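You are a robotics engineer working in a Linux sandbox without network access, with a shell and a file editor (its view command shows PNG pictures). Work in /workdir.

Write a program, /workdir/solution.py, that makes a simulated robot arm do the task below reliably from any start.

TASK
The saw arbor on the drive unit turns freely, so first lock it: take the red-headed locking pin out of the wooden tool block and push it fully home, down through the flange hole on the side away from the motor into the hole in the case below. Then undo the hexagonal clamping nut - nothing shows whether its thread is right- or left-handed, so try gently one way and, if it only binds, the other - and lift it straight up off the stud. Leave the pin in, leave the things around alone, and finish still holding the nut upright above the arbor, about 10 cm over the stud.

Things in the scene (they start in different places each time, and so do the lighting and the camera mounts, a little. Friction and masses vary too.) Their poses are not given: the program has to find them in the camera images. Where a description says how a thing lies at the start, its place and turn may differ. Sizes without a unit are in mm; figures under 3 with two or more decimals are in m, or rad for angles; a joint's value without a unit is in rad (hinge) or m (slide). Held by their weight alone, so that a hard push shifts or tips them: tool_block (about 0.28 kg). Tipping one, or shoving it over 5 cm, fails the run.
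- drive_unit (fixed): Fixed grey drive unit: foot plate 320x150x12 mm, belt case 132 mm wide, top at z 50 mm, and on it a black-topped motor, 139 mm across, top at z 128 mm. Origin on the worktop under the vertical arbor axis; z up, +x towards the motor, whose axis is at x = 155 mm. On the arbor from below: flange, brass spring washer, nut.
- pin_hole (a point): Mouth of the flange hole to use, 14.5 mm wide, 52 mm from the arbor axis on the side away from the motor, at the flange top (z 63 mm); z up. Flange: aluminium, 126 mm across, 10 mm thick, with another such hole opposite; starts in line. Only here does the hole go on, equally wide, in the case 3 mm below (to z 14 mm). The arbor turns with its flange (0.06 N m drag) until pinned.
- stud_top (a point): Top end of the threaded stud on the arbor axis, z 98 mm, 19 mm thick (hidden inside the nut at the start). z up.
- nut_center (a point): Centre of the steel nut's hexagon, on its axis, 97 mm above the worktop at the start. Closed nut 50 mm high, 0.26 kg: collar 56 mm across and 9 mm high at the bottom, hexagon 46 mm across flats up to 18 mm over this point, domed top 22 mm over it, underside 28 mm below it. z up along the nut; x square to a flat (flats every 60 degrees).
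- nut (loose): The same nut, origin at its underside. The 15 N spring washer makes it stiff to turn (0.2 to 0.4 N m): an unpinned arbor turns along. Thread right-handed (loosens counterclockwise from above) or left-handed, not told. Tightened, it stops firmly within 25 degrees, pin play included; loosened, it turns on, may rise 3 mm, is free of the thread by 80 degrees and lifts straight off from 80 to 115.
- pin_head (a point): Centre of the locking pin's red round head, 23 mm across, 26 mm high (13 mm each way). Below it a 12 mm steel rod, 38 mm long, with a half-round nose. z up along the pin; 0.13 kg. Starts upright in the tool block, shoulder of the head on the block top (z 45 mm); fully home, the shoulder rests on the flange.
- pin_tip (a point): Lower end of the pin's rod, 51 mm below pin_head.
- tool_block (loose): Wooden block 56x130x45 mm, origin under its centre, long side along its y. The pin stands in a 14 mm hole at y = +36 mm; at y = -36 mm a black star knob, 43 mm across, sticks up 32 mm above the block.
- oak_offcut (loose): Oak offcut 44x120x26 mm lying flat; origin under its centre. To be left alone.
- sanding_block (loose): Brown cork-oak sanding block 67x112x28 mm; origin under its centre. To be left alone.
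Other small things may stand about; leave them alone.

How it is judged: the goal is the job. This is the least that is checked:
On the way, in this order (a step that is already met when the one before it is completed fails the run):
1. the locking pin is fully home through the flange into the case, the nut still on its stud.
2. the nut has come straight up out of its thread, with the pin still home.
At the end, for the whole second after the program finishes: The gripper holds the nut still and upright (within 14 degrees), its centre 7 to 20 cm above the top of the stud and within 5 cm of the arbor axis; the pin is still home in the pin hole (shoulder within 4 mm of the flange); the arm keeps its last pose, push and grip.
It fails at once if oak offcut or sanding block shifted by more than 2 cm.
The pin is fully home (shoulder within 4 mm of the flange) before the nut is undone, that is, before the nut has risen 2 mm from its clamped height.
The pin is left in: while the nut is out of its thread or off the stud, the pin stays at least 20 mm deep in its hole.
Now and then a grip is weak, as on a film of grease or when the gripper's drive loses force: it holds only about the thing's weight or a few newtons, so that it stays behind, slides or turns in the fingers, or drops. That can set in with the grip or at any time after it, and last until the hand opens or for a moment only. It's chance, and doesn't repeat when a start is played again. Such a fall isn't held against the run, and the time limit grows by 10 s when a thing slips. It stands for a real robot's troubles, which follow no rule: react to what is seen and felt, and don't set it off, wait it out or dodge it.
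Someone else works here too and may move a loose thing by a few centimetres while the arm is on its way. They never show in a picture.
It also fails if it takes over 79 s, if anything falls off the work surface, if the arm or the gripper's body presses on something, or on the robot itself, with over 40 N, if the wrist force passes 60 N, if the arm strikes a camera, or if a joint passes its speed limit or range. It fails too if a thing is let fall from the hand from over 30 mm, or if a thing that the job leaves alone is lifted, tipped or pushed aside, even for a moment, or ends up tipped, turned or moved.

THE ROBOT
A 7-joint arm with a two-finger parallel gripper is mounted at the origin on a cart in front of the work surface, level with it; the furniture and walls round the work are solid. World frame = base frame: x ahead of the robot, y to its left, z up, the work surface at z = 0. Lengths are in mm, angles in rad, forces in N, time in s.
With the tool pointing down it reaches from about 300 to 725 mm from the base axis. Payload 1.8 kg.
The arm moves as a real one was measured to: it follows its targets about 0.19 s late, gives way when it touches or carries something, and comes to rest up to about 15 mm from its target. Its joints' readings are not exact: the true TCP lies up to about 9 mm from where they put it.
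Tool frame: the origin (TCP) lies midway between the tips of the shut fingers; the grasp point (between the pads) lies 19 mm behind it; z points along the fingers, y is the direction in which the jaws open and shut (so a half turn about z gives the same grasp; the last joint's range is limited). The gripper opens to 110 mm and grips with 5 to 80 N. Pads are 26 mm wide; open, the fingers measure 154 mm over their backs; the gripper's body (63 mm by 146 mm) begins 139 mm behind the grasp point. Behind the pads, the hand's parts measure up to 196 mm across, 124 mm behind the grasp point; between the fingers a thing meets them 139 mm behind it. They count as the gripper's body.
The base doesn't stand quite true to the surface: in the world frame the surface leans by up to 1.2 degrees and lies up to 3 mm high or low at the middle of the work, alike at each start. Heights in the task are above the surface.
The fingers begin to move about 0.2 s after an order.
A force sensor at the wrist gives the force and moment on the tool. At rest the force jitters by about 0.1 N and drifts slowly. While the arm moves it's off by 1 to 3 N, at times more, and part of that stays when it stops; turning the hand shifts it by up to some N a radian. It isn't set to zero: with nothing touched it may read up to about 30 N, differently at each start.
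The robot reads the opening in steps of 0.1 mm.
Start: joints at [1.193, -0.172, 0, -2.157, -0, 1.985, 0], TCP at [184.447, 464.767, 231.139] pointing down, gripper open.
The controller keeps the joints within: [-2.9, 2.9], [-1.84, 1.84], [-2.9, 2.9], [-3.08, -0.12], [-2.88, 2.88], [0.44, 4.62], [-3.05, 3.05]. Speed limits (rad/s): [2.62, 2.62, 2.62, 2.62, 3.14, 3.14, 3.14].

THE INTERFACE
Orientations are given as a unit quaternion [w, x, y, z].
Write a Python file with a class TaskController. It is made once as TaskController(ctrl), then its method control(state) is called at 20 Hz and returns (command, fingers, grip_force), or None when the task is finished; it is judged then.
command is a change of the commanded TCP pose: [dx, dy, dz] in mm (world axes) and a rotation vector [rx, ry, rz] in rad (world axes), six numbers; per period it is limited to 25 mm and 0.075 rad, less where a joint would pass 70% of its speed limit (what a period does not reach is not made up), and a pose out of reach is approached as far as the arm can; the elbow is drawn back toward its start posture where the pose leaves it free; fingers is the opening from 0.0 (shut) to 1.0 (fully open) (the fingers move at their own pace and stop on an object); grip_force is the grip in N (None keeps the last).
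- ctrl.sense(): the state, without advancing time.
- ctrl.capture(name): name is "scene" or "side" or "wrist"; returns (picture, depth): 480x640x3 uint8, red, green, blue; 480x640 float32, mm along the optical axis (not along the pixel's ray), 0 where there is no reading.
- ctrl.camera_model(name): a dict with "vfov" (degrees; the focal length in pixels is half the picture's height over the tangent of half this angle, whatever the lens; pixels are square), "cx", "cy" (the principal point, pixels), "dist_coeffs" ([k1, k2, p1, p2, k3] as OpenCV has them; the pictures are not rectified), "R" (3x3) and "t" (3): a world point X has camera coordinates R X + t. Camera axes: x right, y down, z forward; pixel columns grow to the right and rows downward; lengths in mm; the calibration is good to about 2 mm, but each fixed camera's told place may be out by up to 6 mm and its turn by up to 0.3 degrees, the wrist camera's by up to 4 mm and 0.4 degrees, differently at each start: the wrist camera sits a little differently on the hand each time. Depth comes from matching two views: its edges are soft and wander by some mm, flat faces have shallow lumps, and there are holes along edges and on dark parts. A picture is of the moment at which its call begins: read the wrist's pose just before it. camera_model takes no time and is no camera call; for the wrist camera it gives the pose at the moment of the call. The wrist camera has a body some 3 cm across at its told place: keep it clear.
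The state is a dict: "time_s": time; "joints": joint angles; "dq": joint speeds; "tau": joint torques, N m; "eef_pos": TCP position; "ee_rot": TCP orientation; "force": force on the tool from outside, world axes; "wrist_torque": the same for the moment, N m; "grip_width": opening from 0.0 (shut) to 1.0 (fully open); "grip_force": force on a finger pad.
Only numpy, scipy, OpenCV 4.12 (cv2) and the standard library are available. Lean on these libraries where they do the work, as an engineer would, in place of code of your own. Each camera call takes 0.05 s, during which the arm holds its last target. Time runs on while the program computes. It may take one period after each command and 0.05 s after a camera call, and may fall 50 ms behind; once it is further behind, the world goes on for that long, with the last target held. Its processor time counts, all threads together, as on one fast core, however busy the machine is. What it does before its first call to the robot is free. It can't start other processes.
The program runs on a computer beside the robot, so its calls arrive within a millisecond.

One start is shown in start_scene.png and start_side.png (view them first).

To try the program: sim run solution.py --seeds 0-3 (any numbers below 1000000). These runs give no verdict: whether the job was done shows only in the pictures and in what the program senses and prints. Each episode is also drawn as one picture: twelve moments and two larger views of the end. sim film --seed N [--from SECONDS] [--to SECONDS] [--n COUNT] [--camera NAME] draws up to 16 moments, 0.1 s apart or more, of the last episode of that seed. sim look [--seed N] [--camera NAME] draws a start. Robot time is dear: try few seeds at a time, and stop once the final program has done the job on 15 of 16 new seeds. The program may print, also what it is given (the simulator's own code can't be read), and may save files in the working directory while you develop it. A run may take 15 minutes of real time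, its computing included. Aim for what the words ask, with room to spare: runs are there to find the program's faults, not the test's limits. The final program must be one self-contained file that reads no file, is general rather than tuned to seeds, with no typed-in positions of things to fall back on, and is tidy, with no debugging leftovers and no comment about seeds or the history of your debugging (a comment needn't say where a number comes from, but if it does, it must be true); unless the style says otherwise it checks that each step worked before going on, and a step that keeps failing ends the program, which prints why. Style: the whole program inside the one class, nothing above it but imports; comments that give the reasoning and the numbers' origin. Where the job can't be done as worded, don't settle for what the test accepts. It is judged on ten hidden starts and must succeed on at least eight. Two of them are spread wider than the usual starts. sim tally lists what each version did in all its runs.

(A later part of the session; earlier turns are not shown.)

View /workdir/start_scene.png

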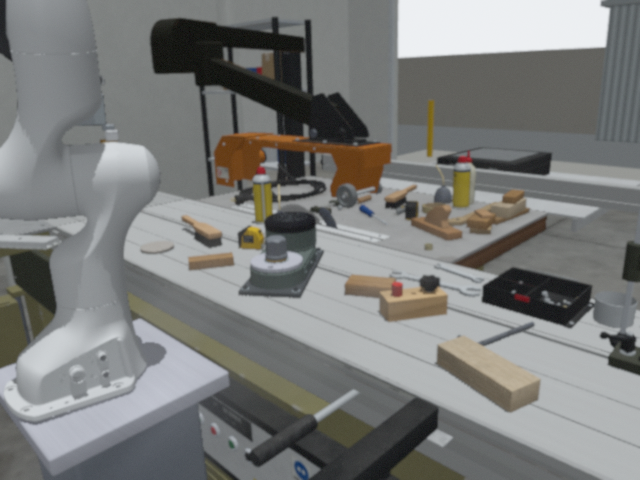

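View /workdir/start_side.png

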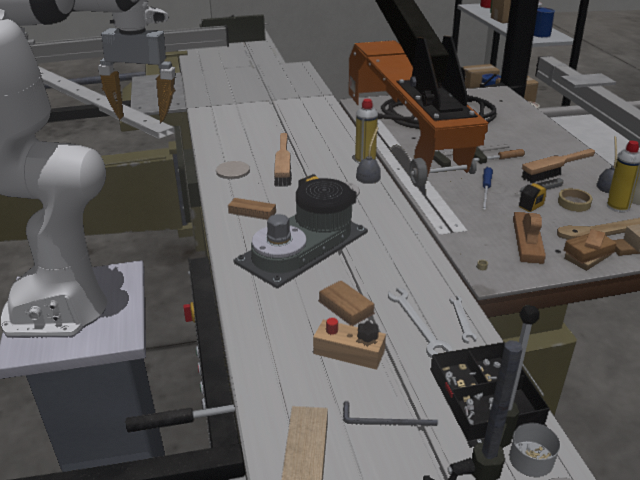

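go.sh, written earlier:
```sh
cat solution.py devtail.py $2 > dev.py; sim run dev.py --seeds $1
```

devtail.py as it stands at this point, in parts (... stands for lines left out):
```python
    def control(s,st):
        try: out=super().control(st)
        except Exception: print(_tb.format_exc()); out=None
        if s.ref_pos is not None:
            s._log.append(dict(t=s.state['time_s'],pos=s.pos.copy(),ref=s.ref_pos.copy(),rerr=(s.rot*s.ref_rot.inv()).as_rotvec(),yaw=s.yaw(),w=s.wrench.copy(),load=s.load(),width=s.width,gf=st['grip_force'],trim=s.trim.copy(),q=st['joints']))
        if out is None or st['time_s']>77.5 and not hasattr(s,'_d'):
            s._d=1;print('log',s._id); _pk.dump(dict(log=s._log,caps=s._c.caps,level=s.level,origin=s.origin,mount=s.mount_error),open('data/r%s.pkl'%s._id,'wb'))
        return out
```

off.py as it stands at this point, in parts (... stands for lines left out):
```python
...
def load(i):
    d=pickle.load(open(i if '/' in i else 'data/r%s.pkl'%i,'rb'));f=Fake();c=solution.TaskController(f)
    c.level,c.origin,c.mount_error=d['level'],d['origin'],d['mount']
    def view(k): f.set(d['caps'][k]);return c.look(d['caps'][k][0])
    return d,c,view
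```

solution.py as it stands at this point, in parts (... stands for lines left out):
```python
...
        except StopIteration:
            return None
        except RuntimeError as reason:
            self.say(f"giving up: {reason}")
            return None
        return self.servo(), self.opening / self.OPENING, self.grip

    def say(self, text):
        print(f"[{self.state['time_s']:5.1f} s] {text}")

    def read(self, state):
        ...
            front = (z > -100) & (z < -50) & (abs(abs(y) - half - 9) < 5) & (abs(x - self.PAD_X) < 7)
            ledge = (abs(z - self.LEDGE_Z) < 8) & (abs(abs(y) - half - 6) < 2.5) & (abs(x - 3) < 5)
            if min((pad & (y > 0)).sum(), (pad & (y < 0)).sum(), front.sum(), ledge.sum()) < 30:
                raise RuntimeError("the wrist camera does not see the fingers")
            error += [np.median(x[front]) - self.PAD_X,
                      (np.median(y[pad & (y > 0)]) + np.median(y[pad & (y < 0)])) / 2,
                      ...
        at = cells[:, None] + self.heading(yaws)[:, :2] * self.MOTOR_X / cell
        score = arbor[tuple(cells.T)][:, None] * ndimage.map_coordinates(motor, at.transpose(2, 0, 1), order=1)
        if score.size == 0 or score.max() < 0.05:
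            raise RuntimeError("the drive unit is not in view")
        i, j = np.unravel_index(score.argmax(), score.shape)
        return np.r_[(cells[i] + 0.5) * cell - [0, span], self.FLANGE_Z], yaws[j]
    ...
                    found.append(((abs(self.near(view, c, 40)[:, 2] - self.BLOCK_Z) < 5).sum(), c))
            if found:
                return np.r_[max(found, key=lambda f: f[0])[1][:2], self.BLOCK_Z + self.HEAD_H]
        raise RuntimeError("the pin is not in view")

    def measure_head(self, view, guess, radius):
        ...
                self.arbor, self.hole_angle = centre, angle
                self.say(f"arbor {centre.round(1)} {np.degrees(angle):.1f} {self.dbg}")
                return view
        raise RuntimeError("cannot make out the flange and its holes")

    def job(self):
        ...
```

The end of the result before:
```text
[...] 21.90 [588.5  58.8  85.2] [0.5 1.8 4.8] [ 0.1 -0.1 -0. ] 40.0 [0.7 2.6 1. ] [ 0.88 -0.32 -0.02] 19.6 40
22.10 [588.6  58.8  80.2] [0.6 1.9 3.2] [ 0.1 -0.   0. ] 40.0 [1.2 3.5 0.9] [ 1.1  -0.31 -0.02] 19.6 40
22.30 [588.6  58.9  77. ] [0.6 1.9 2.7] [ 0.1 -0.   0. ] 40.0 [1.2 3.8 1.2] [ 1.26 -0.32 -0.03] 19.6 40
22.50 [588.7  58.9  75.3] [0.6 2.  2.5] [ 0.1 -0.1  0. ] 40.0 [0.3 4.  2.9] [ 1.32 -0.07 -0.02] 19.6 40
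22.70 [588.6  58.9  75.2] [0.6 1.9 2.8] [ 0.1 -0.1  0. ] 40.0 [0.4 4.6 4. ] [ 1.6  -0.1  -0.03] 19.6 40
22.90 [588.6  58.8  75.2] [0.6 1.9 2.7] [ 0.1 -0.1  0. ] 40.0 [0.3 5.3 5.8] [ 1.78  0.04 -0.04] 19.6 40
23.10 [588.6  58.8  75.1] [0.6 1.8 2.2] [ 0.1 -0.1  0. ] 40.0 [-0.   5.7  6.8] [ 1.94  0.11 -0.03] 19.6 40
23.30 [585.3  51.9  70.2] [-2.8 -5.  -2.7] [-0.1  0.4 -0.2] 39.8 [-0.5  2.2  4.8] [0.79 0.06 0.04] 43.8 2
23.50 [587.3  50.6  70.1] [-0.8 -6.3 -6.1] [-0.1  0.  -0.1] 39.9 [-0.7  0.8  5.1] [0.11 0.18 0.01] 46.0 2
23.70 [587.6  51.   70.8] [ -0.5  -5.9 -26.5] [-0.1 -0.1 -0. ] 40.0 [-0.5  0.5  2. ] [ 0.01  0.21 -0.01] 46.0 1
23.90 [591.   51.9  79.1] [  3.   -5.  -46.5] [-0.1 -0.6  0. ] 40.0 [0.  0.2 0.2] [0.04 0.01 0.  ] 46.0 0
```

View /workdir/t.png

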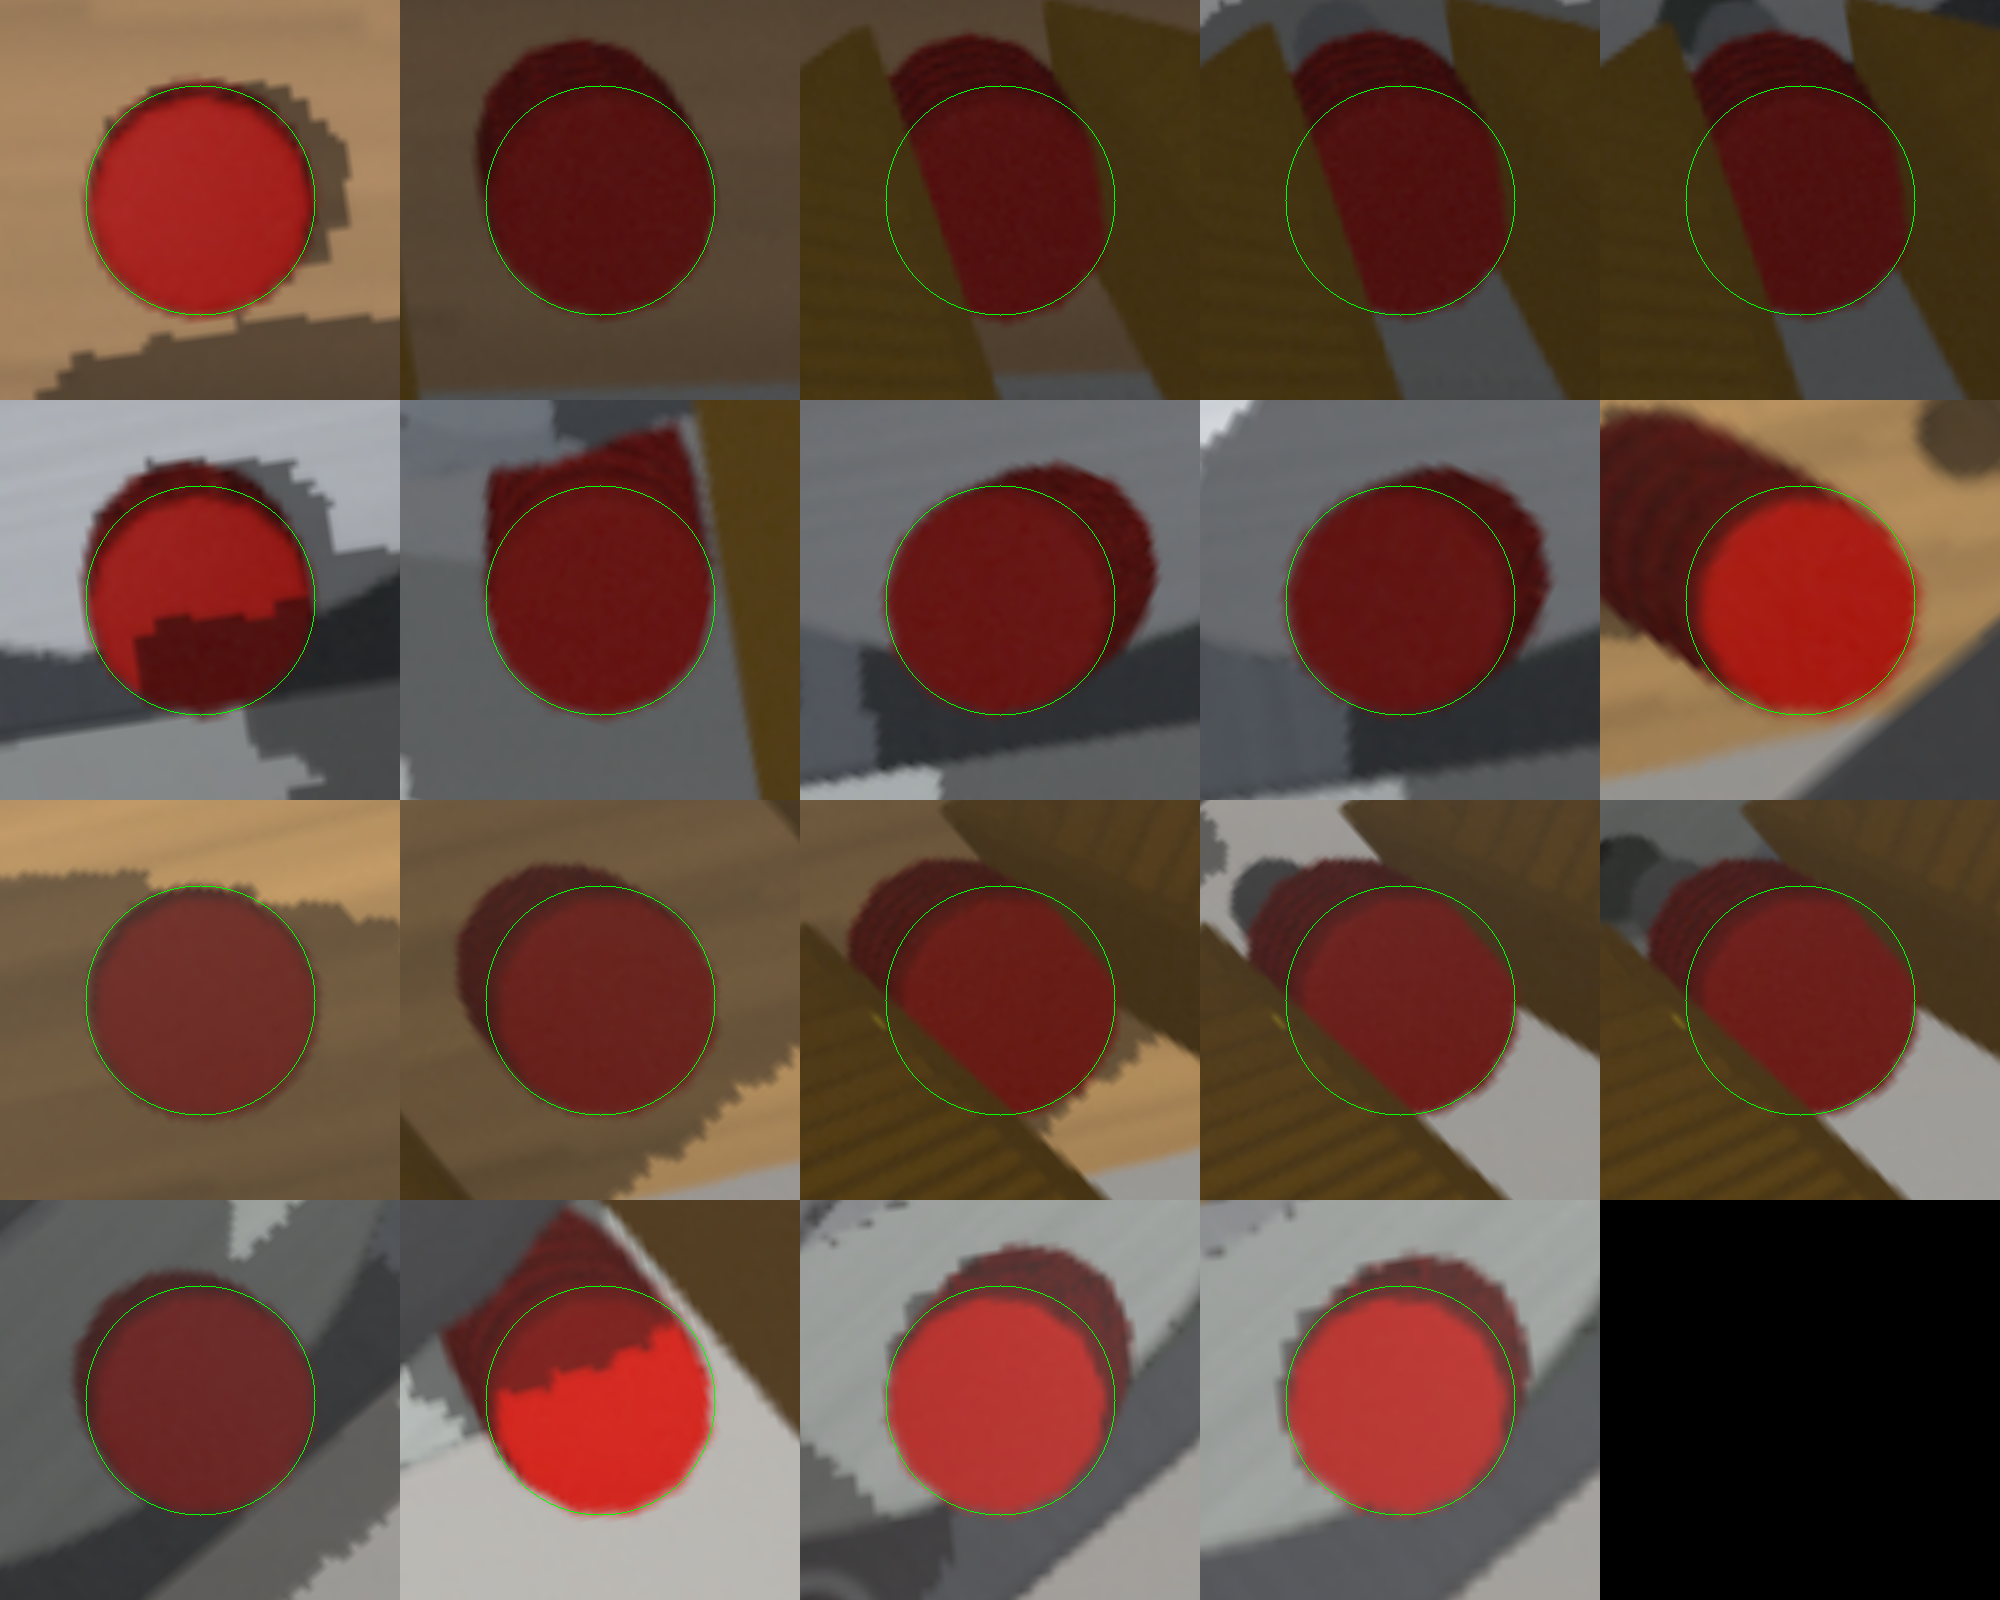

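```bash
cd /workdir; cat > solution.py <<'E'
from collections import deque
from types import SimpleNamespace

import cv2
import numpy as np
from scipy import ndimage, optimize
from scipy.spatial.transform import Rotation


class TaskController:
    """Pin the saw arbor, undo its nut and lift the nut off.

    The fixed cameras say roughly where things are; the wrist camera then measures each
    thing from close by, so that the errors of the joint readings mostly cancel.  Steps are
    generators that yield once per control period.  Every retry starts from a new look.

    All poses are in the bench frame (the world frame levelled so that the worktop is z = 0),
    in mm, rad, N and s.  The hand's attitude is a yaw (heading of tool x, the camera's side)
    and a pitch about the jaw axis (0 points down, positive leans the hand toward its yaw).
    """

    # Sizes from the task description.
    DT, FULL_OPENING = 0.05, 110.0
    FLANGE_Z, FLANGE_R, HOLE_ORBIT, HOLE_R = 63.0, 63.0, 52.0, 7.25
    MOTOR_Z, MOTOR_R, MOTOR_X = 128.0, 69.5, 155.0
    STUD_Z, BLOCK_Z = 98.0, 45.0
    NUT_TOP_Z, NUT_CENTRE_DROP, NUT_H, NUT_FLATS = 119.0, 22.0, 50.0, 46.0
    HEAD_R, HEAD_H, ROD_R, ROD_L = 11.5, 26.0, 6.0, 38.0

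    # Tool-frame places of the fingers' camera-side faces and of the ledge at their roots,
    # as the wrist camera's depth shows them.
    FINGER_FRONT_X, FINGER_LEDGE_Z = 12.0, -122.0

    STIFFNESS = 1.0         # N/mm, about what the arm showed in contact
    VIEW_Z = 150.0          # fingertips 22 mm over the motor, the tallest part of the unit
    CARRY_Z = 180.0         # the same for the tip of a held pin, about 34 mm below them
    PIN_BITE = 21.0         # of the 26 mm head: fingertips stay 5 mm off block and flange
    NUT_BITE = 26.0         # below the nut's top: fingertips pass 4 mm over the pin's head
    PIN_OPENING = 46.0      # 11 mm spare a side, and still clear of the knob at any yaw
    NUT_OPENING = 68.0      # 11 mm spare a side
    PIN_GRIP, NUT_GRIP = 40.0, 60.0
    BIND_TORQUE = 0.7       # N m, well over the 0.2 to 0.4 that loosening takes
    FREE_TURN = np.radians(99)  # middle of the 80 to 115 degree window, plus some pin play
    TRIES = 4
    UP = np.array([0.0, 0.0, 1.0])

    class Setback(Exception):
        """A step did not work, but may if it is tried again."""

    def __init__(self, ctrl):
        self.ctrl = ctrl
        self.rays = {}
        self.level, self.origin = Rotation.identity(), np.zeros(3)
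        self.lean, self.mount_error = Rotation.identity(), np.zeros(3)
        self.opening, self.grip = self.FULL_OPENING, self.PIN_GRIP
        self.script = self.job()

    def control(self, state):
        self.read(state)
        try:
            next(self.script)
        except StopIteration:
            return None
        except self.Setback as reason:
            self.say(f"giving up: {reason}")
            return None
        return self.servo(), self.opening / self.FULL_OPENING, self.grip

    def say(self, text):
        print(f"[{self.state['time_s']:5.1f} s] {text}")

    def read(self, state):
        self.state = state
        to_bench = self.level.inv()
        self.pos = to_bench.apply(state["eef_pos"] - self.origin)
        self.rot = self.lean * to_bench * Rotation.from_quat(state["ee_rot"], scalar_first=True)
        self.wrench = to_bench.apply([state["force"], state["wrist_torque"]])
        self.width = state["grip_width"] * self.FULL_OPENING

    # ------------------------------------------------------------------ the job

    def job(self):
        self.calibrate_mount()
        self.level_bench()
        views = [self.look("side"), self.look("scene")]
        self.arbor, self.hole_yaw = self.find_unit(views)
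        self.pin_guess = self.find_pin(views)
        self.work_yaw = self.nearest_yaw(self.hole_yaw, np.pi, self.arbor)
        self.start_servo()

        yield from self.move(self.viewpoint(self.arbor, self.work_yaw, self.CARRY_Z), self.work_yaw, speed=450)
        yield from self.view_from(self.arbor, self.work_yaw)
        self.calibrate_lean()
        yield from self.survey_unit()
        self.case_yaw = self.hole_yaw  # the holes start in line, but the flange may get turned
        yield from self.retry("locking the arbor", self.lock_arbor)

        self.nut_guess = self.arbor + (self.NUT_TOP_Z - self.FLANGE_Z) * self.UP
        self.first_flat, self.turned, self.loosening = None, 0.0, 1
        yield from self.retry("taking the nut off", self.remove_nut)
        self.say("done: the pin is home and the nut is held above the arbor")

    def retry(self, name, step):
        for _ in range(self.TRIES):
            try:
                return (yield from step())
            except self.Setback as reason:
                self.say(f"{name}: {reason}")
                yield from self.withdraw()
        raise self.Setback(f"{name} failed {self.TRIES} times")

    def survey_unit(self):
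        """Measure the arbor axis and the flange holes from straight above."""
        for swing in (0.0, 0.35, -0.35):  # turning the hand moves its shadow
            view = yield from self.view_from(self.arbor, self.work_yaw + swing)
            centre = self.measure_flange(view)
            yaw = None if centre is None else self.measure_holes(view, centre)
            if yaw is not None:
                self.arbor, self.hole_yaw = centre, yaw
                self.say(f"DBG arbor {centre.round(1)} {np.degrees(yaw):.1f}")
                return view
        raise self.Setback("cannot make out the flange and its holes")

    def hole(self, yaw):
        return self.arbor - self.HOLE_ORBIT * self.heading(yaw)

    # ------------------------------------------------------------------ the pin

    def lock_arbor(self):
        head = yield from self.locate_pin()
        if not self.is_home(head):
            yield from self.pull_pin(head)
            yield from self.insert_pin()
            head = yield from self.locate_pin()
        if not self.is_home(head):
            raise self.Setback("the pin is not home")
        self.say("the pin is home")

    def is_home(self, head):
        """Half the 4 mm allowed in height; sideways, the play plus the measuring error."""
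        off = head - self.hole(self.case_yaw) - self.HEAD_H * self.UP
        self.say(f"DBG home {off.round(1)}")
        return abs(off[2]) < 2.0 and np.hypot(*off[:2]) < 6.0

    def locate_pin(self):
        """Centre of the top of the upright pin's head."""
        self.opening = self.PIN_OPENING
        for _ in range(2):
            view = yield from self.view_from(self.pin_guess + 40 * self.heading(self.work_yaw), self.work_yaw)
            head = self.measure_head(view, self.pin_guess, 100)
            if head is not None:
                self.pin_guess = head
                return head
            self.pin_guess = self.find_pin([self.look("side"), self.look("scene")])
        raise self.Setback("the wrist camera does not find the pin")

    def pull_pin(self, head):
        # The block may be moved at any time, so look again just above the pin and around it.
        for _ in range(3):
            yield from self.move(head + 18 * self.UP, self.work_yaw, speed=150)
            yield from self.settle(3.0)
            aim, head = head, self.measure_head(self.look("wrist"), head, 60)
            if head is None:
                raise self.Setback("lost sight of the pin")
            if np.linalg.norm(head - aim) < 6:
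                break
        self.pin_guess = head
        yield from self.grasp(head - self.PIN_BITE * self.UP, "pin")
        seen = self.measure_head(self.look("wrist"), head, 30)
        if seen is None or np.linalg.norm(seen - head) > 6:
            raise self.Setback("the pin is no longer between the fingers")
        yield from self.close(self.PIN_GRIP, 2 * self.HEAD_R, "pin")
        yield from self.draw_out(self.ROD_L, self.held_pin, "pin")

    def held_pin(self, view=None):
        """Top centre and tilt of the pin's head in the tool frame; None if it is gone."""
        view = view or self.look("wrist")
        blob = self.nearest_red(view, view.pos, 40)
        if blob is None or self.width < self.HEAD_R:
            return None
        tilt = self.face_tilt(view.rot.inv().apply(blob.points - view.pos))
        top = self.fit_head(view, blob, view.rot.apply([np.sin(tilt), 0, -np.cos(tilt)]))
        if top is None:
            return None
        self.say(f"DBG held {view.rot.inv().apply(top - view.pos).round(1)} {np.degrees(tilt):.1f}")
        return view.rot.inv().apply(top - view.pos) * [1, 0, 1], tilt  # the jaws centre it in y

    def insert_pin(self):
        def dropped():
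            if self.width < self.HEAD_R:
                self.pin_guess = self.pos * [1, 1, 0]
                raise self.Setback("the pin has dropped")

        yield from self.move(np.r_[self.ref_pos[:2], self.CARRY_Z], stop=dropped)
        yield from self.move(self.viewpoint(self.arbor, self.work_yaw, self.CARRY_Z), stop=dropped)
        for _ in range(self.TRIES):
            view = yield from self.survey_unit()
            self.pin_guess = self.hole(self.hole_yaw) + self.HEAD_H * self.UP
            held = self.held_pin(view)
            if held is None:
                raise self.Setback("the pin has dropped")
            top, tilt = held
            pitch = -tilt if abs(tilt) > 0.07 else 0.0  # less than 4 degrees is depth noise
            to_hand = self.HEAD_H * self.UP - self.attitude(self.work_yaw, pitch).apply(top)
            mouth, home = self.hole(self.hole_yaw) + to_hand, self.hole(self.case_yaw) + to_hand
            yield from self.move(mouth + (self.ROD_L + 35) * self.UP, self.work_yaw, pitch, stop=dropped)
            self.tare = self.wrench.copy()
            # One unbroken descent, so that the joints' friction has settled before the nose
            # meets the hole.  Once the nose is in, the hole guides it, and it can steer a
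            # flange that has been turned back over the hole in the case.
            if (yield from self.slide(mouth + (self.ROD_L - 4) * self.UP, 28, 10)):
                if np.linalg.norm(mouth - home) > 2:
                    yield from self.slide(mouth + (self.ROD_L - 10) * self.UP, 15, 10)
                    yield from self.move(home + (self.ROD_L - 10) * self.UP, speed=15)
                self.soft[:2] = True
                yield from self.slide(home - 4 * self.UP, 28, 8)
            yield from self.relax()
            held = self.held_pin()
            self.say(f"DBG in {(self.pos - home).round(1)}")
            if held is None or (self.pos + self.rot.apply(held[0]) - self.pin_guess)[2] < 10:
                yield from self.withdraw()
                return
            self.say("the pin does not go in: lifting it to look again")
            yield from self.slide(self.pos + 30 * self.UP, 40, 20)
            self.soft[:] = False
        raise self.Setback("the pin keeps missing its hole")

    # ------------------------------------------------------------------ the nut

    def remove_nut(self):
        self.opening = self.NUT_OPENING
        view = yield from self.view_from(self.nut_guess, self.work_yaw)
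        nut = self.measure_nut(view, self.nut_guess)
        if nut is None:
            raise self.Setback("cannot make out the nut")
        top, flat = nut
        self.say(f"DBG nut {(top - self.arbor).round(1)} {np.degrees(flat):.1f}")
        # The flats give the nut's turn exactly but only modulo 60 degrees; the hand's last
        # record of it says which multiple.
        if self.first_flat is None:
            self.first_flat = flat
        self.turned += self.wrap(flat - self.first_flat - self.turned, np.pi / 3)

        yield from self.move(top + 18 * self.UP, self.nearest_yaw(flat + np.pi / 2, np.pi / 3, top), speed=150)
        yield from self.settle(3.0)
        yield from self.grasp(top - self.NUT_BITE * self.UP, "nut")
        yield from self.close(self.NUT_GRIP, self.NUT_FLATS, "nut")
        yield from self.unscrew()
        yield from self.draw_out(self.STUD_Z - self.NUT_TOP_Z + self.NUT_H, self.held_nut, "nut")
        yield from self.present_nut()

    def unscrew(self):
        """Turn one way until the nut is free or binds, and if it binds, the other way."""
        start = self.ref_yaw - self.turned
        gripped = self.width
        self.soft[:] = True
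        for _ in range(2):
            way = self.loosening
            self.ref_yaw = start + self.turned
            while way * self.turned < self.FREE_TURN - 0.03:
                # Slowly wherever it could still bind (25 degrees), as the arm is 0.19 s late.
                rate = 0.3 if way * self.turned < 0.45 else 0.8
                self.ref_yaw = start + way * min(way * (self.ref_yaw - start) + rate * self.DT, self.FREE_TURN + 0.05)
                yield
                self.turned += self.wrap(self.yaw() - start - self.turned)
                if abs(self.width - gripped) > 2.0:  # a corner is prising the jaws apart
                    raise self.Setback("the grip on the nut has given way")
                if -way * self.load()[1, 2] > self.BIND_TORQUE:
                    break
            else:
                self.ref_yaw = start + way * self.FREE_TURN
                yield from self.wait(0.2)
                self.say(f"the thread is {'right' if way > 0 else 'left'}-handed; DBG {np.degrees(self.wrap(self.yaw() - start)):.1f}")
                return
            self.say(f"the nut binds at {np.degrees(self.turned):.0f} degrees")
            self.loosening = -way
        raise self.Setback("the nut binds both ways")

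    def held_nut(self, view=None):
        """Top centre and tilt of the nut in the tool frame; None if it is gone."""
        view = view or self.look("wrist")
        p = view.rot.inv().apply(self.near(view, view.pos, 45) - view.pos)
        p = p[(abs(p[:, 1]) < 10) & (p[:, 2] > -50) & (p[:, 2] < 5)]
        if len(p) < 300 or self.width < self.NUT_FLATS - 8:
            return None
        tilt = self.face_tilt(p)
        height = p @ [np.sin(tilt), 0, -np.cos(tilt)]
        top = p[height > np.percentile(height, 90) - 2].mean(axis=0)
        self.say(f"DBG held nut {top.round(1)} {np.degrees(tilt):.1f}")
        return top * [1, 0, 1], tilt

    def present_nut(self):
        """Raise the nut's centre to 11 cm over the stud and check that all is as it should be."""
        rise = self.STUD_Z - self.FLANGE_Z + 110 + self.NUT_CENTRE_DROP - self.NUT_BITE
        yield from self.move(self.arbor + rise * self.UP, speed=130)
        yield from self.settle(4.0)
        view = self.look("wrist")
        held = self.held_nut(view)
        if held is None:
            raise self.Setback("the nut has dropped")
        head = self.measure_head(view, self.pin_guess, 30)
        self.say(f"DBG final pin {None if head is None else (head - self.pin_guess).round(1)}")

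    # ------------------------------------------------------------------ gripping

    def grasp(self, target, name):
        """Lower the open fingers around a thing."""
        self.tare = self.wrench.copy()
        if not (yield from self.slide(target, 45, 6)):
            raise self.Setback(f"the fingers met something on the way down to the {name}")
        yield from self.settle(1.5, 0.8)

    def close(self, force, size, name):
        self.tare = self.wrench.copy()
        yield from self.set_fingers(0.0, force)
        self.say(f"DBG close {self.width:.1f} {self.state['grip_force']:.0f} {self.load()[0].round(1)} {(self.pos - self.ref_pos).round(1)}")
        if not -5.5 < self.width - size < 2.0:  # the pads give by about 3 mm
            raise self.Setback(f"the jaws closed to {self.width:.0f} mm, which is not the {name}")

    def draw_out(self, length, held, name):
        """Pull the gripped thing straight up out of a seat that guides it over this length."""
        seat, before = self.pos.copy(), held()
        self.soft[:] = [True, True, False]
        if not (yield from self.slide(seat + (length - 6) * self.UP, 35, 20)):
            raise self.Setback(f"the {name} does not come up")
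        after = held()
        if before is None or after is None or abs(after[0][2] - before[0][2]) > 4:
            yield from self.slide(seat, 40, 6)
            raise self.Setback(f"the {name} slips in the fingers")
        yield from self.slide(self.ref_pos + 18 * self.UP, 50, 20)
        self.soft[:] = False

    def set_fingers(self, opening, force):
        self.opening, self.grip = opening, force
        yield from self.wait(0.35)  # they start 0.2 s late
        for _ in range(25):
            before = self.width
            yield
            if abs(self.width - before) < 0.15:
                return

    def withdraw(self):
        """Stop pushing, let go and rise to viewing height."""
        if self.soft.any():
            yield from self.relax()
        if self.opening == 0:
            yield from self.set_fingers(self.width + 22, self.grip)
        self.soft[:] = False
        if self.ref_pos[2] < self.VIEW_Z:
            yield from self.move(np.r_[self.ref_pos[:2], self.VIEW_Z], speed=150)

    # ------------------------------------------------------------------ motion

    def start_servo(self):
        self.read(self.ctrl.sense())
        self.ref_pos, self.ref_yaw, self.ref_pitch = self.pos.copy(), self.yaw(), 0.0
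        self.sent_pos, self.sent_rot = self.pos.copy(), self.rot
        self.past = deque([(self.pos, self.rot)] * 5, maxlen=5)  # 0.2 s, the arm's lag
        self.trim = np.zeros(6)
        self.soft = np.zeros(3, bool)
        self.tare = self.wrench.copy()

    def servo(self):
        """The command that makes the measured pose follow the reference.

        Joint friction leaves the arm some mm and a degree off target, so the error against
        the reference of one lag ago is integrated into a trim (less so at speed, where the
        error is mostly lag).  On the axes marked soft a contact sets the position: there the
        trim gives way to any force beyond the sensor's 2 N or so of error.
        """
        ref_rot = self.attitude(self.ref_yaw, self.ref_pitch)
        self.past.append((self.ref_pos.copy(), ref_rot))
        due_pos, due_rot = self.past[0]
        lead = np.linalg.norm(self.ref_pos - due_pos) + 100 * (ref_rot * due_rot.inv()).magnitude()
        limit = np.repeat([4.0, 0.025], 3)
        error = np.r_[due_pos - self.pos, (due_rot * self.rot.inv()).as_rotvec()]
        error = np.clip(error, -limit, limit) / (1 + (lead / 16) ** 2)
        force = self.load()[0]
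        error[:3] = np.where(self.soft, 0.5 * (force - np.clip(force, -2, 2)) / self.STIFFNESS, error[:3])
        if self.soft.all():
            error[5] = 0  # no winding up against a nut that binds
        self.trim = np.clip(self.trim + 3.5 * self.DT * error, -6 * limit, 6 * limit)
        offset = self.trim + 0.3 * error

        move = self.ref_pos + offset[:3] - self.sent_pos
        turn = (Rotation.from_rotvec(offset[3:]) * ref_rot * self.sent_rot.inv()).as_rotvec()
        move *= 24 / max(np.linalg.norm(move), 24)  # just inside the per-period limits
        turn *= 0.07 / max(np.linalg.norm(turn), 0.07)
        self.sent_pos = self.sent_pos + move
        self.sent_rot = Rotation.from_rotvec(turn) * self.sent_rot
        return np.r_[self.level.apply(move), self.level.apply(turn)]

    def move(self, pos, yaw=None, pitch=None, speed=300.0, stop=None):
        """Move in a straight line, easing in and out; speed is the peak."""
        start = np.r_[self.ref_pos, self.ref_yaw, self.ref_pitch]
        span = np.r_[pos, start[3] if yaw is None else yaw, start[4] if pitch is None else pitch] - start
        if np.linalg.norm(span * [1, 1, 1, 100, 100]) < 0.1:
            return
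        seconds = 1.5 * max(np.linalg.norm(span[:3]) / speed, np.linalg.norm(span[3:]) / 1.2, 0.25)
        for u in np.linspace(0, 1, int(np.ceil(seconds / self.DT)) + 1)[1:]:
            ref = start + u * u * (3 - 2 * u) * span
            self.ref_pos, self.ref_yaw, self.ref_pitch = ref[:3], ref[3], ref[4]
            yield
            if stop:
                stop()

    def slide(self, target, speed, limit):
        """Go up or down to the target at a steady speed, lining up sideways first.

        Returns False, having backed off, if a force over the limit opposes the motion.
        """
        way = np.sign(target[2] - self.ref_pos[2])
        while np.linalg.norm(target - self.ref_pos) > 1e-6:
            self.ref_pos = self.ref_pos + np.clip(target - self.ref_pos, -speed * self.DT, speed * self.DT)
            yield
            if -way * self.load()[0, 2] > limit:
                yield from self.relax()
                return False
        return True

    def relax(self):
        """Stay where the hand is and take the spring force out of the contact."""
        self.trim[:3] = self.sent_pos + self.load()[0] / self.STIFFNESS - self.pos
        self.ref_pos = self.pos.copy()
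        self.past.extend([(self.pos, self.past[-1][1])] * 5)
        yield from self.wait(0.3)

    def settle(self, tolerance, timeout=1.2):
        for _ in range(round(timeout / self.DT)):
            before = self.pos
            yield
            if np.linalg.norm(self.pos - self.ref_pos) < tolerance and np.linalg.norm(self.pos - before) < 0.3:
                return

    def wait(self, seconds):
        for _ in range(round(seconds / self.DT)):
            yield

    def viewpoint(self, target, yaw, z):
        """The TCP position that puts the wrist camera straight above the target."""
        return np.r_[(target - self.attitude(yaw, 0).apply(self.eye_in_hand))[:2], z]

    def view_from(self, target, yaw):
        yield from self.move(self.viewpoint(target, yaw, self.VIEW_Z), yaw, 0.0)
        yield from self.settle(5.0)
        return self.look("wrist")

    def load(self):
        return self.wrench - self.tare

    def yaw(self):
        x = self.rot.apply([1, 0, 0])
        return np.arctan2(x[1], x[0])

    def nearest_yaw(self, yaw, period, place):
        """Of the equivalent yaws, the one with the last joint nearest the middle of its range."""
        outward = np.arctan2(place[1], place[0])
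        return outward + self.wrap(yaw - outward, period)

    @staticmethod
    def attitude(yaw, pitch):
        return Rotation.from_euler("xyz", [np.pi, pitch, yaw])

    @staticmethod
    def heading(angle):
        return np.stack([np.cos(angle), np.sin(angle), np.zeros_like(angle)], axis=-1)

    @staticmethod
    def wrap(angle, period=2 * np.pi):
        return (angle + period / 2) % period - period / 2

    # ------------------------------------------------------------------ cameras

    def look(self, name):
        """Take a picture; each pixel gets a ray and a bench-frame point (NaN without depth)."""
        self.read(self.ctrl.sense())
        model = self.ctrl.camera_model(name)
        rgb, depth = self.ctrl.capture(name)
        rows, columns = depth.shape
        f = rows / 2 / np.tan(np.radians(model["vfov"]) / 2)
        K = np.array([[f, 0, model["cx"]], [0, f, model["cy"]], [0, 0, 1]])
        dist = np.asarray(model["dist_coeffs"], float)
        if name not in self.rays:
            pixels = np.dstack(np.meshgrid(np.arange(columns), np.arange(rows))).astype(np.float32)
            flat = cv2.undistortPoints(pixels.reshape(-1, 1, 2), K, dist).reshape(rows, columns, 2)
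            self.rays[name] = np.dstack([flat, np.ones_like(depth)])
        R = model["R"] @ self.level.as_matrix()
        eye = self.level.inv().apply(-model["R"].T @ model["t"] - self.origin)
        if name == "wrist":
            R = R @ self.lean.inv().as_matrix()
            eye = self.pos + self.lean.apply(eye - self.pos) - self.rot.apply(self.mount_error)
        rays = cv2.transform(self.rays[name], R.T)
        points = rays * np.where(depth > 0, depth, np.nan)[..., None] + eye.astype(np.float32)
        return SimpleNamespace(rgb=rgb, points=points, rays=rays, eye=eye, R=R, K=K, dist=dist,
                               pos=self.pos, rot=self.rot)

    @staticmethod
    def sample(view, image, points):
        """The image's values where these bench-frame points appear."""
        in_camera = (points.reshape(-1, 3) - view.eye) @ view.R.T
        pixels = cv2.projectPoints(in_camera, np.zeros(3), np.zeros(3), view.K, view.dist)[0][:, 0]
        return ndimage.map_coordinates(image, pixels.T[::-1], order=1, mode="nearest").reshape(points.shape[:-1])

    @staticmethod
    def near(view, centre, radius):
        """The seen points within this distance of the vertical through the centre."""
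        p = view.points
        x, y = float(centre[0]), float(centre[1])
        return p[(p[..., 0] - x) ** 2 + (p[..., 1] - y) ** 2 < radius ** 2].astype(float)

    @staticmethod
    def brightness(view):
        """Log brightness: an edge is as strong in shadow as in the light."""
        return cv2.GaussianBlur(np.log(cv2.cvtColor(view.rgb, cv2.COLOR_RGB2GRAY) + np.float32(10)), (0, 0), 0.7)

    def calibrate_mount(self):
        """Find the wrist camera's place error from three perpendicular faces of the open fingers."""
        view = self.look("wrist")
        p = view.rot.inv().apply(self.near(view, view.pos, 90) - view.pos)
        error = np.zeros(3)
        for _ in range(3):
            x, y, z = (p - error).T
            behind_pad = abs(y) - self.width / 2
            pad = (abs(z + 45) < 25) & (abs(x) < 6) & (abs(behind_pad) < 7)
            front = (abs(z + 75) < 25) & (abs(behind_pad - 9) < 5) & (abs(x - self.FINGER_FRONT_X) < 7)
            ledge = (abs(z - self.FINGER_LEDGE_Z) < 8) & (abs(behind_pad - 6) < 2.5) & (abs(x - 3) < 5)
            left, right = pad & (y < 0), pad & (y > 0)
            if min(face.sum() for face in (left, right, front, ledge)) < 30:
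                raise self.Setback("the wrist camera does not see the fingers")
            error += [np.median(x[front]) - self.FINGER_FRONT_X,
                      (np.median(y[left]) + np.median(y[right])) / 2,
                      np.median(z[ledge]) - self.FINGER_LEDGE_Z]
        self.mount_error = error
        self.eye_in_hand = view.rot.inv().apply(view.eye - view.pos) - error

    def fit_worktop(self, view):
        """The worktop's tilt and its height at the origin, from its part within reach."""
        p = view.points[::3, ::3].reshape(-1, 3).astype(float)
        reach = np.hypot(p[:, 0], p[:, 1])
        p = p[(reach > 330) & (reach < 780) & (abs(p[:, 2]) < 25)]
        if len(p) < 1000:
            raise self.Setback("the worktop is not in view")
        A, keep = np.c_[p[:, :2], np.ones(len(p))], np.ones(len(p), bool)
        for band in (10, 6, 4, 3, 3):
            plane = np.linalg.lstsq(A[keep], p[keep, 2], rcond=None)[0]
            keep = abs(A @ plane - p[:, 2]) < band
        return Rotation.from_rotvec([plane[1], -plane[0], 0]), plane[2] * self.UP

    def level_bench(self):
        self.level, self.origin = self.fit_worktop(self.look("side"))

    def calibrate_lean(self):
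        """Any tilt the wrist camera still sees in the worktop is the error of the hand's reading."""
        self.lean = self.fit_worktop(self.look("wrist"))[0].inv()

    def find_unit(self, views):
        """Match the heights of nut, flange and motor top in a plan view of 5 mm cells."""
        cell, span = 5.0, 1000.0
        p = np.vstack([v.points.reshape(-1, 3) for v in views])
        p = p[(p[:, 2] > self.FLANGE_Z - 8) & (p[:, 2] < self.MOTOR_Z + 12)]
        edges = np.arange(0, span + 1, cell), np.arange(-span, span + 1, cell)
        radius = cell * np.hypot(*np.mgrid[-14:15, -14:15])

        def cover(z, band, inner, outer):
            seen = np.histogram2d(*p[abs(p[:, 2] - z) < band, :2].T, edges)[0] > 0
            ring = ((radius >= inner) & (radius <= outer)).astype(np.float32)
            return cv2.filter2D(seen.astype(np.float32), -1, ring / ring.sum())

        arbor = cover(self.NUT_TOP_Z - 5, 9, 0, 25) * cover(self.FLANGE_Z, 5, 33, self.FLANGE_R)
        motor = cover(self.MOTOR_Z, 7, 0, self.MOTOR_R)
        cells = np.argwhere(arbor > 0.05)
        yaws = np.radians(np.arange(-180, 180, 2.0))
        at = cells[:, None] + self.heading(yaws)[:, :2] * self.MOTOR_X / cell
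        score = arbor[tuple(cells.T)][:, None] * ndimage.map_coordinates(motor, at.transpose(2, 0, 1), order=1)
        if score.size == 0 or score.max() < 0.04:
            raise self.Setback("the drive unit is not in view")
        i, j = np.unravel_index(score.argmax(), score.shape)
        self.say(f"DBG unit {score.max():.2f} {self.mount_error.round(1)}")
        return np.r_[(cells[i] + 0.5) * cell - [0, span], self.FLANGE_Z], yaws[j]

    @staticmethod
    def red_blobs(view, least):
        """Red patches of at least this many pixels.  Red has green and blue alike; wood does not."""
        r, g, b = np.moveaxis(view.rgb.astype(np.int16), -1, 0)
        red = (r - np.maximum(g, b) > 2 * abs(g - b) + 18) & (r > 1.3 * g)
        _, labels, stats, _ = cv2.connectedComponentsWithStats(red.astype(np.uint8))
        blobs = []
        for label in np.flatnonzero(stats[1:, cv2.CC_STAT_AREA] >= least) + 1:
            mask = labels == label
            p = view.points[mask].astype(float)
            p = p[np.isfinite(p[:, 0])]
            if len(p) >= least / 2:
                blobs.append(SimpleNamespace(points=p, centre=np.median(p, axis=0), rays=view.rays[mask]))
        return blobs

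    def nearest_red(self, view, guess, radius):
        blobs = [b for b in self.red_blobs(view, 120) if np.linalg.norm(b.centre - guess) < radius]
        return min(blobs, key=lambda b: np.linalg.norm(b.centre - guess), default=None)

    def find_pin(self, views):
        """The red thing within reach at the head's height with most block top around it."""
        for view in views:
            heads = [b.centre for b in self.red_blobs(view, 20) if 250 < np.hypot(*b.centre[:2]) < 800
                     and abs(b.centre[2] - self.BLOCK_Z - self.HEAD_H / 2) < 17]
            if heads:
                return max(heads, key=lambda c: (abs(self.near(view, c, 40)[:, 2] - self.BLOCK_Z) < 5).sum())
        raise self.Setback("the pin is not in view")

    def measure_head(self, view, guess, radius):
        blob = self.nearest_red(view, guess, radius)
        return None if blob is None else self.fit_head(view, blob, self.UP)

    def fit_head(self, view, blob, axis):
        """Centre of the head's top face: depth gives its plane, the sharper red outline its place.

        Only the half of the outline away from the camera is the face's own rim; on the near
        half the side of the head shows.
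        """
        along = blob.points @ axis
        level = np.median(along[abs(along - np.percentile(along, 80)) < 2.5])
        outline = view.eye + blob.rays * ((level - view.eye @ axis) / (blob.rays @ axis))[:, None]
        across = np.cross(axis, blob.centre - view.eye)
        across /= np.linalg.norm(across)
        plane = np.array([np.cross(across, axis), across])
        sides = self.heading(np.linspace(-1.5, 1.5, 15))[:, :2]
        extent = (outline @ plane.T @ sides.T).max(axis=0) - self.HEAD_R
        fit = optimize.least_squares(lambda c: sides @ c - extent, plane @ blob.centre, loss="soft_l1", f_scale=0.4)
        return fit.x @ plane + level * axis if np.median(abs(fit.fun)) < 1.5 else None

    @staticmethod
    def face_tilt(p):
        """Tilt about the jaw axis of the largest flat face among these tool-frame points."""
        tilts = np.radians(np.arange(-70, 70.1, 1.0))
        heights = (p - p.mean(axis=0))[:, [0, 2]] @ [np.sin(tilts), -np.cos(tilts)]
        counts = np.array([np.histogram(h, 400, (-40, 40))[0] for h in heights.T], float)
        return tilts[ndimage.gaussian_filter(counts, (1, 3)).max(axis=1).argmax()]

    def measure_flange(self, view):
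        """Centre of the flange's top: its height from depth, its place from its bright rim."""
        p = self.near(view, self.arbor, 58)
        nut = p[abs(p[:, 2] - self.arbor[2] - self.NUT_TOP_Z + self.FLANGE_Z) < 18]
        if len(nut) < 500:
            return None
        centre = np.median(nut, axis=0)
        p = self.near(view, centre, 56)
        z = p[(np.linalg.norm(p[:, :2] - centre[:2], axis=1) > 38) & (abs(p[:, 2] - self.arbor[2]) < 18), 2]
        if len(z) < 1000:
            return None
        centre[2] = np.median(z)
        image = self.brightness(view)
        spokes = self.heading(np.radians(np.arange(0, 360, 3.0)))
        for band in (6.0, 2.5):
            radii = self.FLANGE_R + np.arange(-band, band + 0.1, 0.25)
            profile = self.sample(view, image, centre + spokes[:, None] * radii[:, None])
            edge = radii[np.gradient(profile, axis=1).argmin(axis=1)]
            fit = optimize.least_squares(lambda c: spokes[:, :2] @ c[:2] + c[2] - edge,
                                         [0, 0, np.median(edge)], loss="cauchy", f_scale=0.4)
            centre[:2] += fit.x[:2]
        return centre if np.mean(abs(fit.fun) < 0.6) > 0.4 and abs(fit.x[2] - self.FLANGE_R) < 2 else None

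    def measure_holes(self, view, centre):
        """Heading of the line through the flange's two dark holes."""
        yaws = self.hole_yaw + np.radians(np.arange(-30, 30, 0.25))
        spokes = self.heading(np.radians(np.arange(0, 360, 15.0)))
        image = self.brightness(view)
        score = 0
        for side in (-1, 1):
            holes = centre + side * self.HOLE_ORBIT * self.heading(yaws)[:, None]
            inner, outer = (self.sample(view, image, holes + (self.HOLE_R + step) * spokes) for step in (-1, 1))
            score = score + np.clip(outer - inner, -0.4, 0.4).mean(axis=1) / 2
        return yaws[score.argmax()] if score.max() > 0.08 else None

    def measure_nut(self, view, guess):
        """Top centre and the heading of a flat, from a hexagon fitted to the outline in depth."""
        p = self.near(view, guess, 40)
        p = p[abs(p[:, 2] - guess[2]) < 15]
        if len(p) < 500:
            return None
        top = np.percentile(p[:, 2], 70)
        centre = np.r_[p[p[:, 2] > top - 8, :2].mean(axis=0), top - 4]  # the hexagon ends 4 mm lower
        angles = np.radians(np.arange(0, 360, 3.0))
        spokes = self.heading(angles)
        radii = np.arange(16, 34, 0.25)
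        high = (view.points[..., 2] > top - 14).astype(np.float32)
        high = cv2.morphologyEx(high, cv2.MORPH_CLOSE, np.ones((3, 3), np.uint8))
        edge = radii[0] + 0.25 * self.sample(view, high, centre + spokes[:, None] * radii[:, None]).sum(axis=1)

        def misfit(c):
            return spokes[:, :2] @ c[:2] + c[2] / np.cos(self.wrap(angles - c[3], np.pi / 3)) - edge

        flat = np.angle(-(edge * np.exp(6j * angles)).sum()) / 6
        fit = optimize.least_squares(misfit, [0, 0, self.NUT_FLATS / 2, flat], loss="soft_l1", f_scale=0.5)
        if abs(fit.x[2] - self.NUT_FLATS / 2) > 2.5 or np.median(abs(fit.fun)) > 1.2:
            return None
        return np.r_[centre[:2] + fit.x[:2], top], fit.x[3]
E
sed -i "s/if s.ref_pos is not None:/if hasattr(s,'ref_pos'):/; s/s.ref_rot.inv()/s.attitude(s.ref_yaw,s.ref_pitch).inv()/; s/mount=s.mount_error/mount=s.mount_error,lean=s.lean/" devtail.py
sed -i "s/    def view(k)/    c.lean=d.get('lean',c.lean)\n    def view(k)/" off.py
bash go.sh 2-5
```

```text
seed 2: ran (36.15 s)
  peaks (forces smoothed over 0.04 s; joint_speed as a share of its limit): {'wrist_N': 6.69, 'joint_speed': 0.3}
  printed:
    [  0.1 s] DBG unit 0.56 [-3.   0.7 -0.9]
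    [  2.9 s] DBG arbor [516.5  75.8  61. ] 11.2
    [  5.0 s] DBG home [  67.  -283.3  -16.9]
    [  9.2 s] DBG close 19.7 40 [ 0.3 -0.1 -1.3] [ 1.6 -0.6 -0.2]
    [  9.2 s] DBG held [ -0.3  -0.3 -21.5] 1.0
    [ 10.2 s] DBG held [ -0.1  -0.3 -21.5] 2.0
    [ 13.7 s] DBG arbor [515.9  75.5  61. ] 11.2
    [ 13.7 s] DBG held [ -0.4  -0.2 -21.5] 0.0
    [ 17.5 s] DBG held [ -0.3  -0.3 -21.5] 1.0
    [ 17.5 s] DBG in [1.7 0.4 0.1]
    [ 20.2 s] DBG home [ 0.8 -1.1  0.2]
    [ 20.2 s] the pin is home
    [ 21.6 s] DBG nut [-0.1  0.2 56.7] 12.7
    [ 25.8 s] DBG close 43.5 60 [-2.6 -1.   0.9] [ 2.2  0.4 -1. ]
    [ 27.1 s] the nut binds at 17 degrees
    [ 31.8 s] the thread is left-handed; DBG -99.4
    [ 31.8 s] DBG held nut [ -0.4  -0.1 -27. ] 1.0
    [ 32.5 s] DBG held nut [ -1.1  -0.1 -27. ] 0.0
    [ 34.8 s] DBG held nut [ -0.3  -0.1 -26.9] 1.0
    [ 34.8 s] DBG final pin [ 0.9 -0.3 -0.1]
    [ 34.8 s] done: the pin is home and the nut is held above the arbor
    log 47414
seed 3: ran (36.25 s)
  peaks (forces smoothed over 0.04 s; joint_speed as a share of its limit): {'wrist_N': 7.12, 'joint_speed': 0.37}
  printed:
    [  0.1 s] DBG unit 0.60 [ 0.2  0.1 -3.4]
    [  3.0 s] DBG arbor [509.4  57.9  70.9] 29.2
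    [  5.7 s] DBG home [  90.2 -253.3  -19.6]
    [  9.8 s] DBG close 19.7 40 [ 0.7 -0.3  0.2] [ 1.  -0.3  0.3]
    [  9.8 s] DBG held [ -0.   -0.5 -20.7] 1.0
    [ 10.8 s] DBG held [ -0.2  -0.7 -20.8] 0.0
    [ 13.9 s] DBG arbor [508.7  57.6  70.8] 29.0
    [ 13.9 s] DBG held [ -0.3  -0.6 -20.8] 2.0
    [ 17.5 s] DBG held [ -0.4  -0.7 -20.9] 1.0
    [ 17.5 s] DBG in [1.6 1.5 0.1]
    [ 20.1 s] DBG home [ 0.6 -0.8  0. ]
    [ 20.1 s] the pin is home
    [ 21.6 s] DBG nut [ 0.7  0.4 56.6] 28.4
    [ 25.9 s] DBG close 43.5 60 [-2.3 -1.2  1.1] [ 1.9  1.  -0.6]
    [ 27.1 s] the nut binds at 17 degrees
    [ 31.8 s] the thread is left-handed; DBG -99.8
    [ 31.8 s] DBG held nut [ -0.3  -0.1 -26.9] 0.0
    [ 32.6 s] DBG held nut [ -0.3  -0.1 -26.9] 0.0
    [ 34.9 s] DBG held nut [  0.3  -0.1 -26.9] 1.0
    [ 34.9 s] DBG final pin [ 1.6  1.2 -0. ]
    [ 34.9 s] done: the pin is home and the nut is held above the arbor
    log 50773
seed 4: ran (36.1 s)
  peaks (forces smoothed over 0.04 s; joint_speed as a share of its limit): {'wrist_N': 6.79, 'joint_speed': 0.33}
  printed:
    [  0.1 s] DBG unit 0.64 [1.  0.1 1.4]
    [  3.0 s] DBG arbor [496.2  43.4  65.2] 12.5
    [  5.2 s] DBG home [ -18.2 -187.9  -17.5]
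    [  9.4 s] DBG close 19.7 40 [-0.1 -0.1 -1.5] [ 1.5 -0.5 -0.3]
    [  9.4 s] DBG held [  0.2  -0.2 -21.5] 1.0
    [ 10.4 s] DBG held [  0.1  -0.6 -19. ] 3.0
    [ 13.7 s] DBG arbor [495.3  43.1  65.1] 12.5
    [ 13.7 s] DBG held [  0.1  -0.6 -19. ] 3.0
    [ 17.5 s] DBG held [  0.   -0.5 -19.1] 3.0
    [ 17.5 s] DBG in [2.9 1.  0.4]
    [ 20.1 s] DBG home [ 0.6 -0.4  0.1]
    [ 20.1 s] the pin is home
    [ 21.5 s] DBG nut [ 0.1  0.1 56.6] 11.6
    [ 25.7 s] DBG close 42.8 59 [ 0.3 -0.2 -1.3] [ 2.1  1.  -0.7]
    [ 27.1 s] the nut binds at 17 degrees
    [ 31.7 s] the thread is left-handed; DBG -100.0
    [ 31.7 s] DBG held nut [ -0.1   0.1 -27.1] 0.0
    [ 32.5 s] DBG held nut [  0.6   0.1 -27. ] 1.0
    [ 34.8 s] DBG held nut [ -0.3  -0.  -27. ] 0.0
    [ 34.8 s] DBG final pin [ 1.5  1.4 -0.1]
    [ 34.8 s] done: the pin is home and the nut is held above the arbor
    log 54999
seed 5: ran (34.6 s)
  peaks (forces smoothed over 0.04 s; joint_speed as a share of its limit): {'wrist_N': 7.09, 'joint_speed': 0.35}
  printed:
    [  0.1 s] DBG unit 0.46 [ 3.   1.  -0.3]
    [  3.0 s] DBG arbor [496.4  41.3  60.7] 18.5
    [  5.3 s] DBG home [  28.2 -258.7  -17.4]
    [  9.6 s] DBG close 19.7 40 [ 0.2  0.2 -1.4] [ 2.4 -0.6 -1.1]
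    [  9.6 s] DBG held [ -1.   -0.4 -22.2] 1.0
    [ 10.5 s] DBG held [ -1.2  -0.4 -22.2] 0.0
    [ 14.2 s] DBG arbor [495.6  41.2  60.6] 18.5
    [ 14.2 s] DBG held [ -1.   -0.1 -22.2] 1.0
    [ 18.1 s] DBG held [ -1.   -0.1 -22.2] 1.0
    [ 18.1 s] DBG in [2.1 1.  0.1]
    [ 20.8 s] DBG home [ 0.9 -0.8  0.1]
    [ 20.8 s] the pin is home
    [ 22.2 s] DBG nut [ 0.4  0.1 56.6] 18.7
    [ 26.4 s] DBG close 43.5 60 [ 0.7 -0.3 -2.1] [ 1.4  1.2 -0.3]
    [ 30.1 s] the thread is right-handed; DBG 99.4
    [ 30.1 s] DBG held nut [ -0.5   0.  -26.3] 0.0
    [ 30.9 s] DBG held nut [ -0.6  -0.  -26.3] 0.0
    [ 33.2 s] DBG held nut [  0.4  -0.1 -26.2] 1.0
    [ 33.2 s] DBG final pin [-0.1  1.6  0.1]
    [ 33.2 s] done: the pin is home and the nut is held above the arbor
    log 30246
seed 2 drawn, picture: /workdir/pics/film_11_2.png
seed 3 drawn, picture: /workdir/pics/film_11_3.png
seed 4 drawn, picture: /workdir/pics/film_11_4.png
seed 5 drawn, picture: /workdir/pics/film_11_5.png
4 run
```

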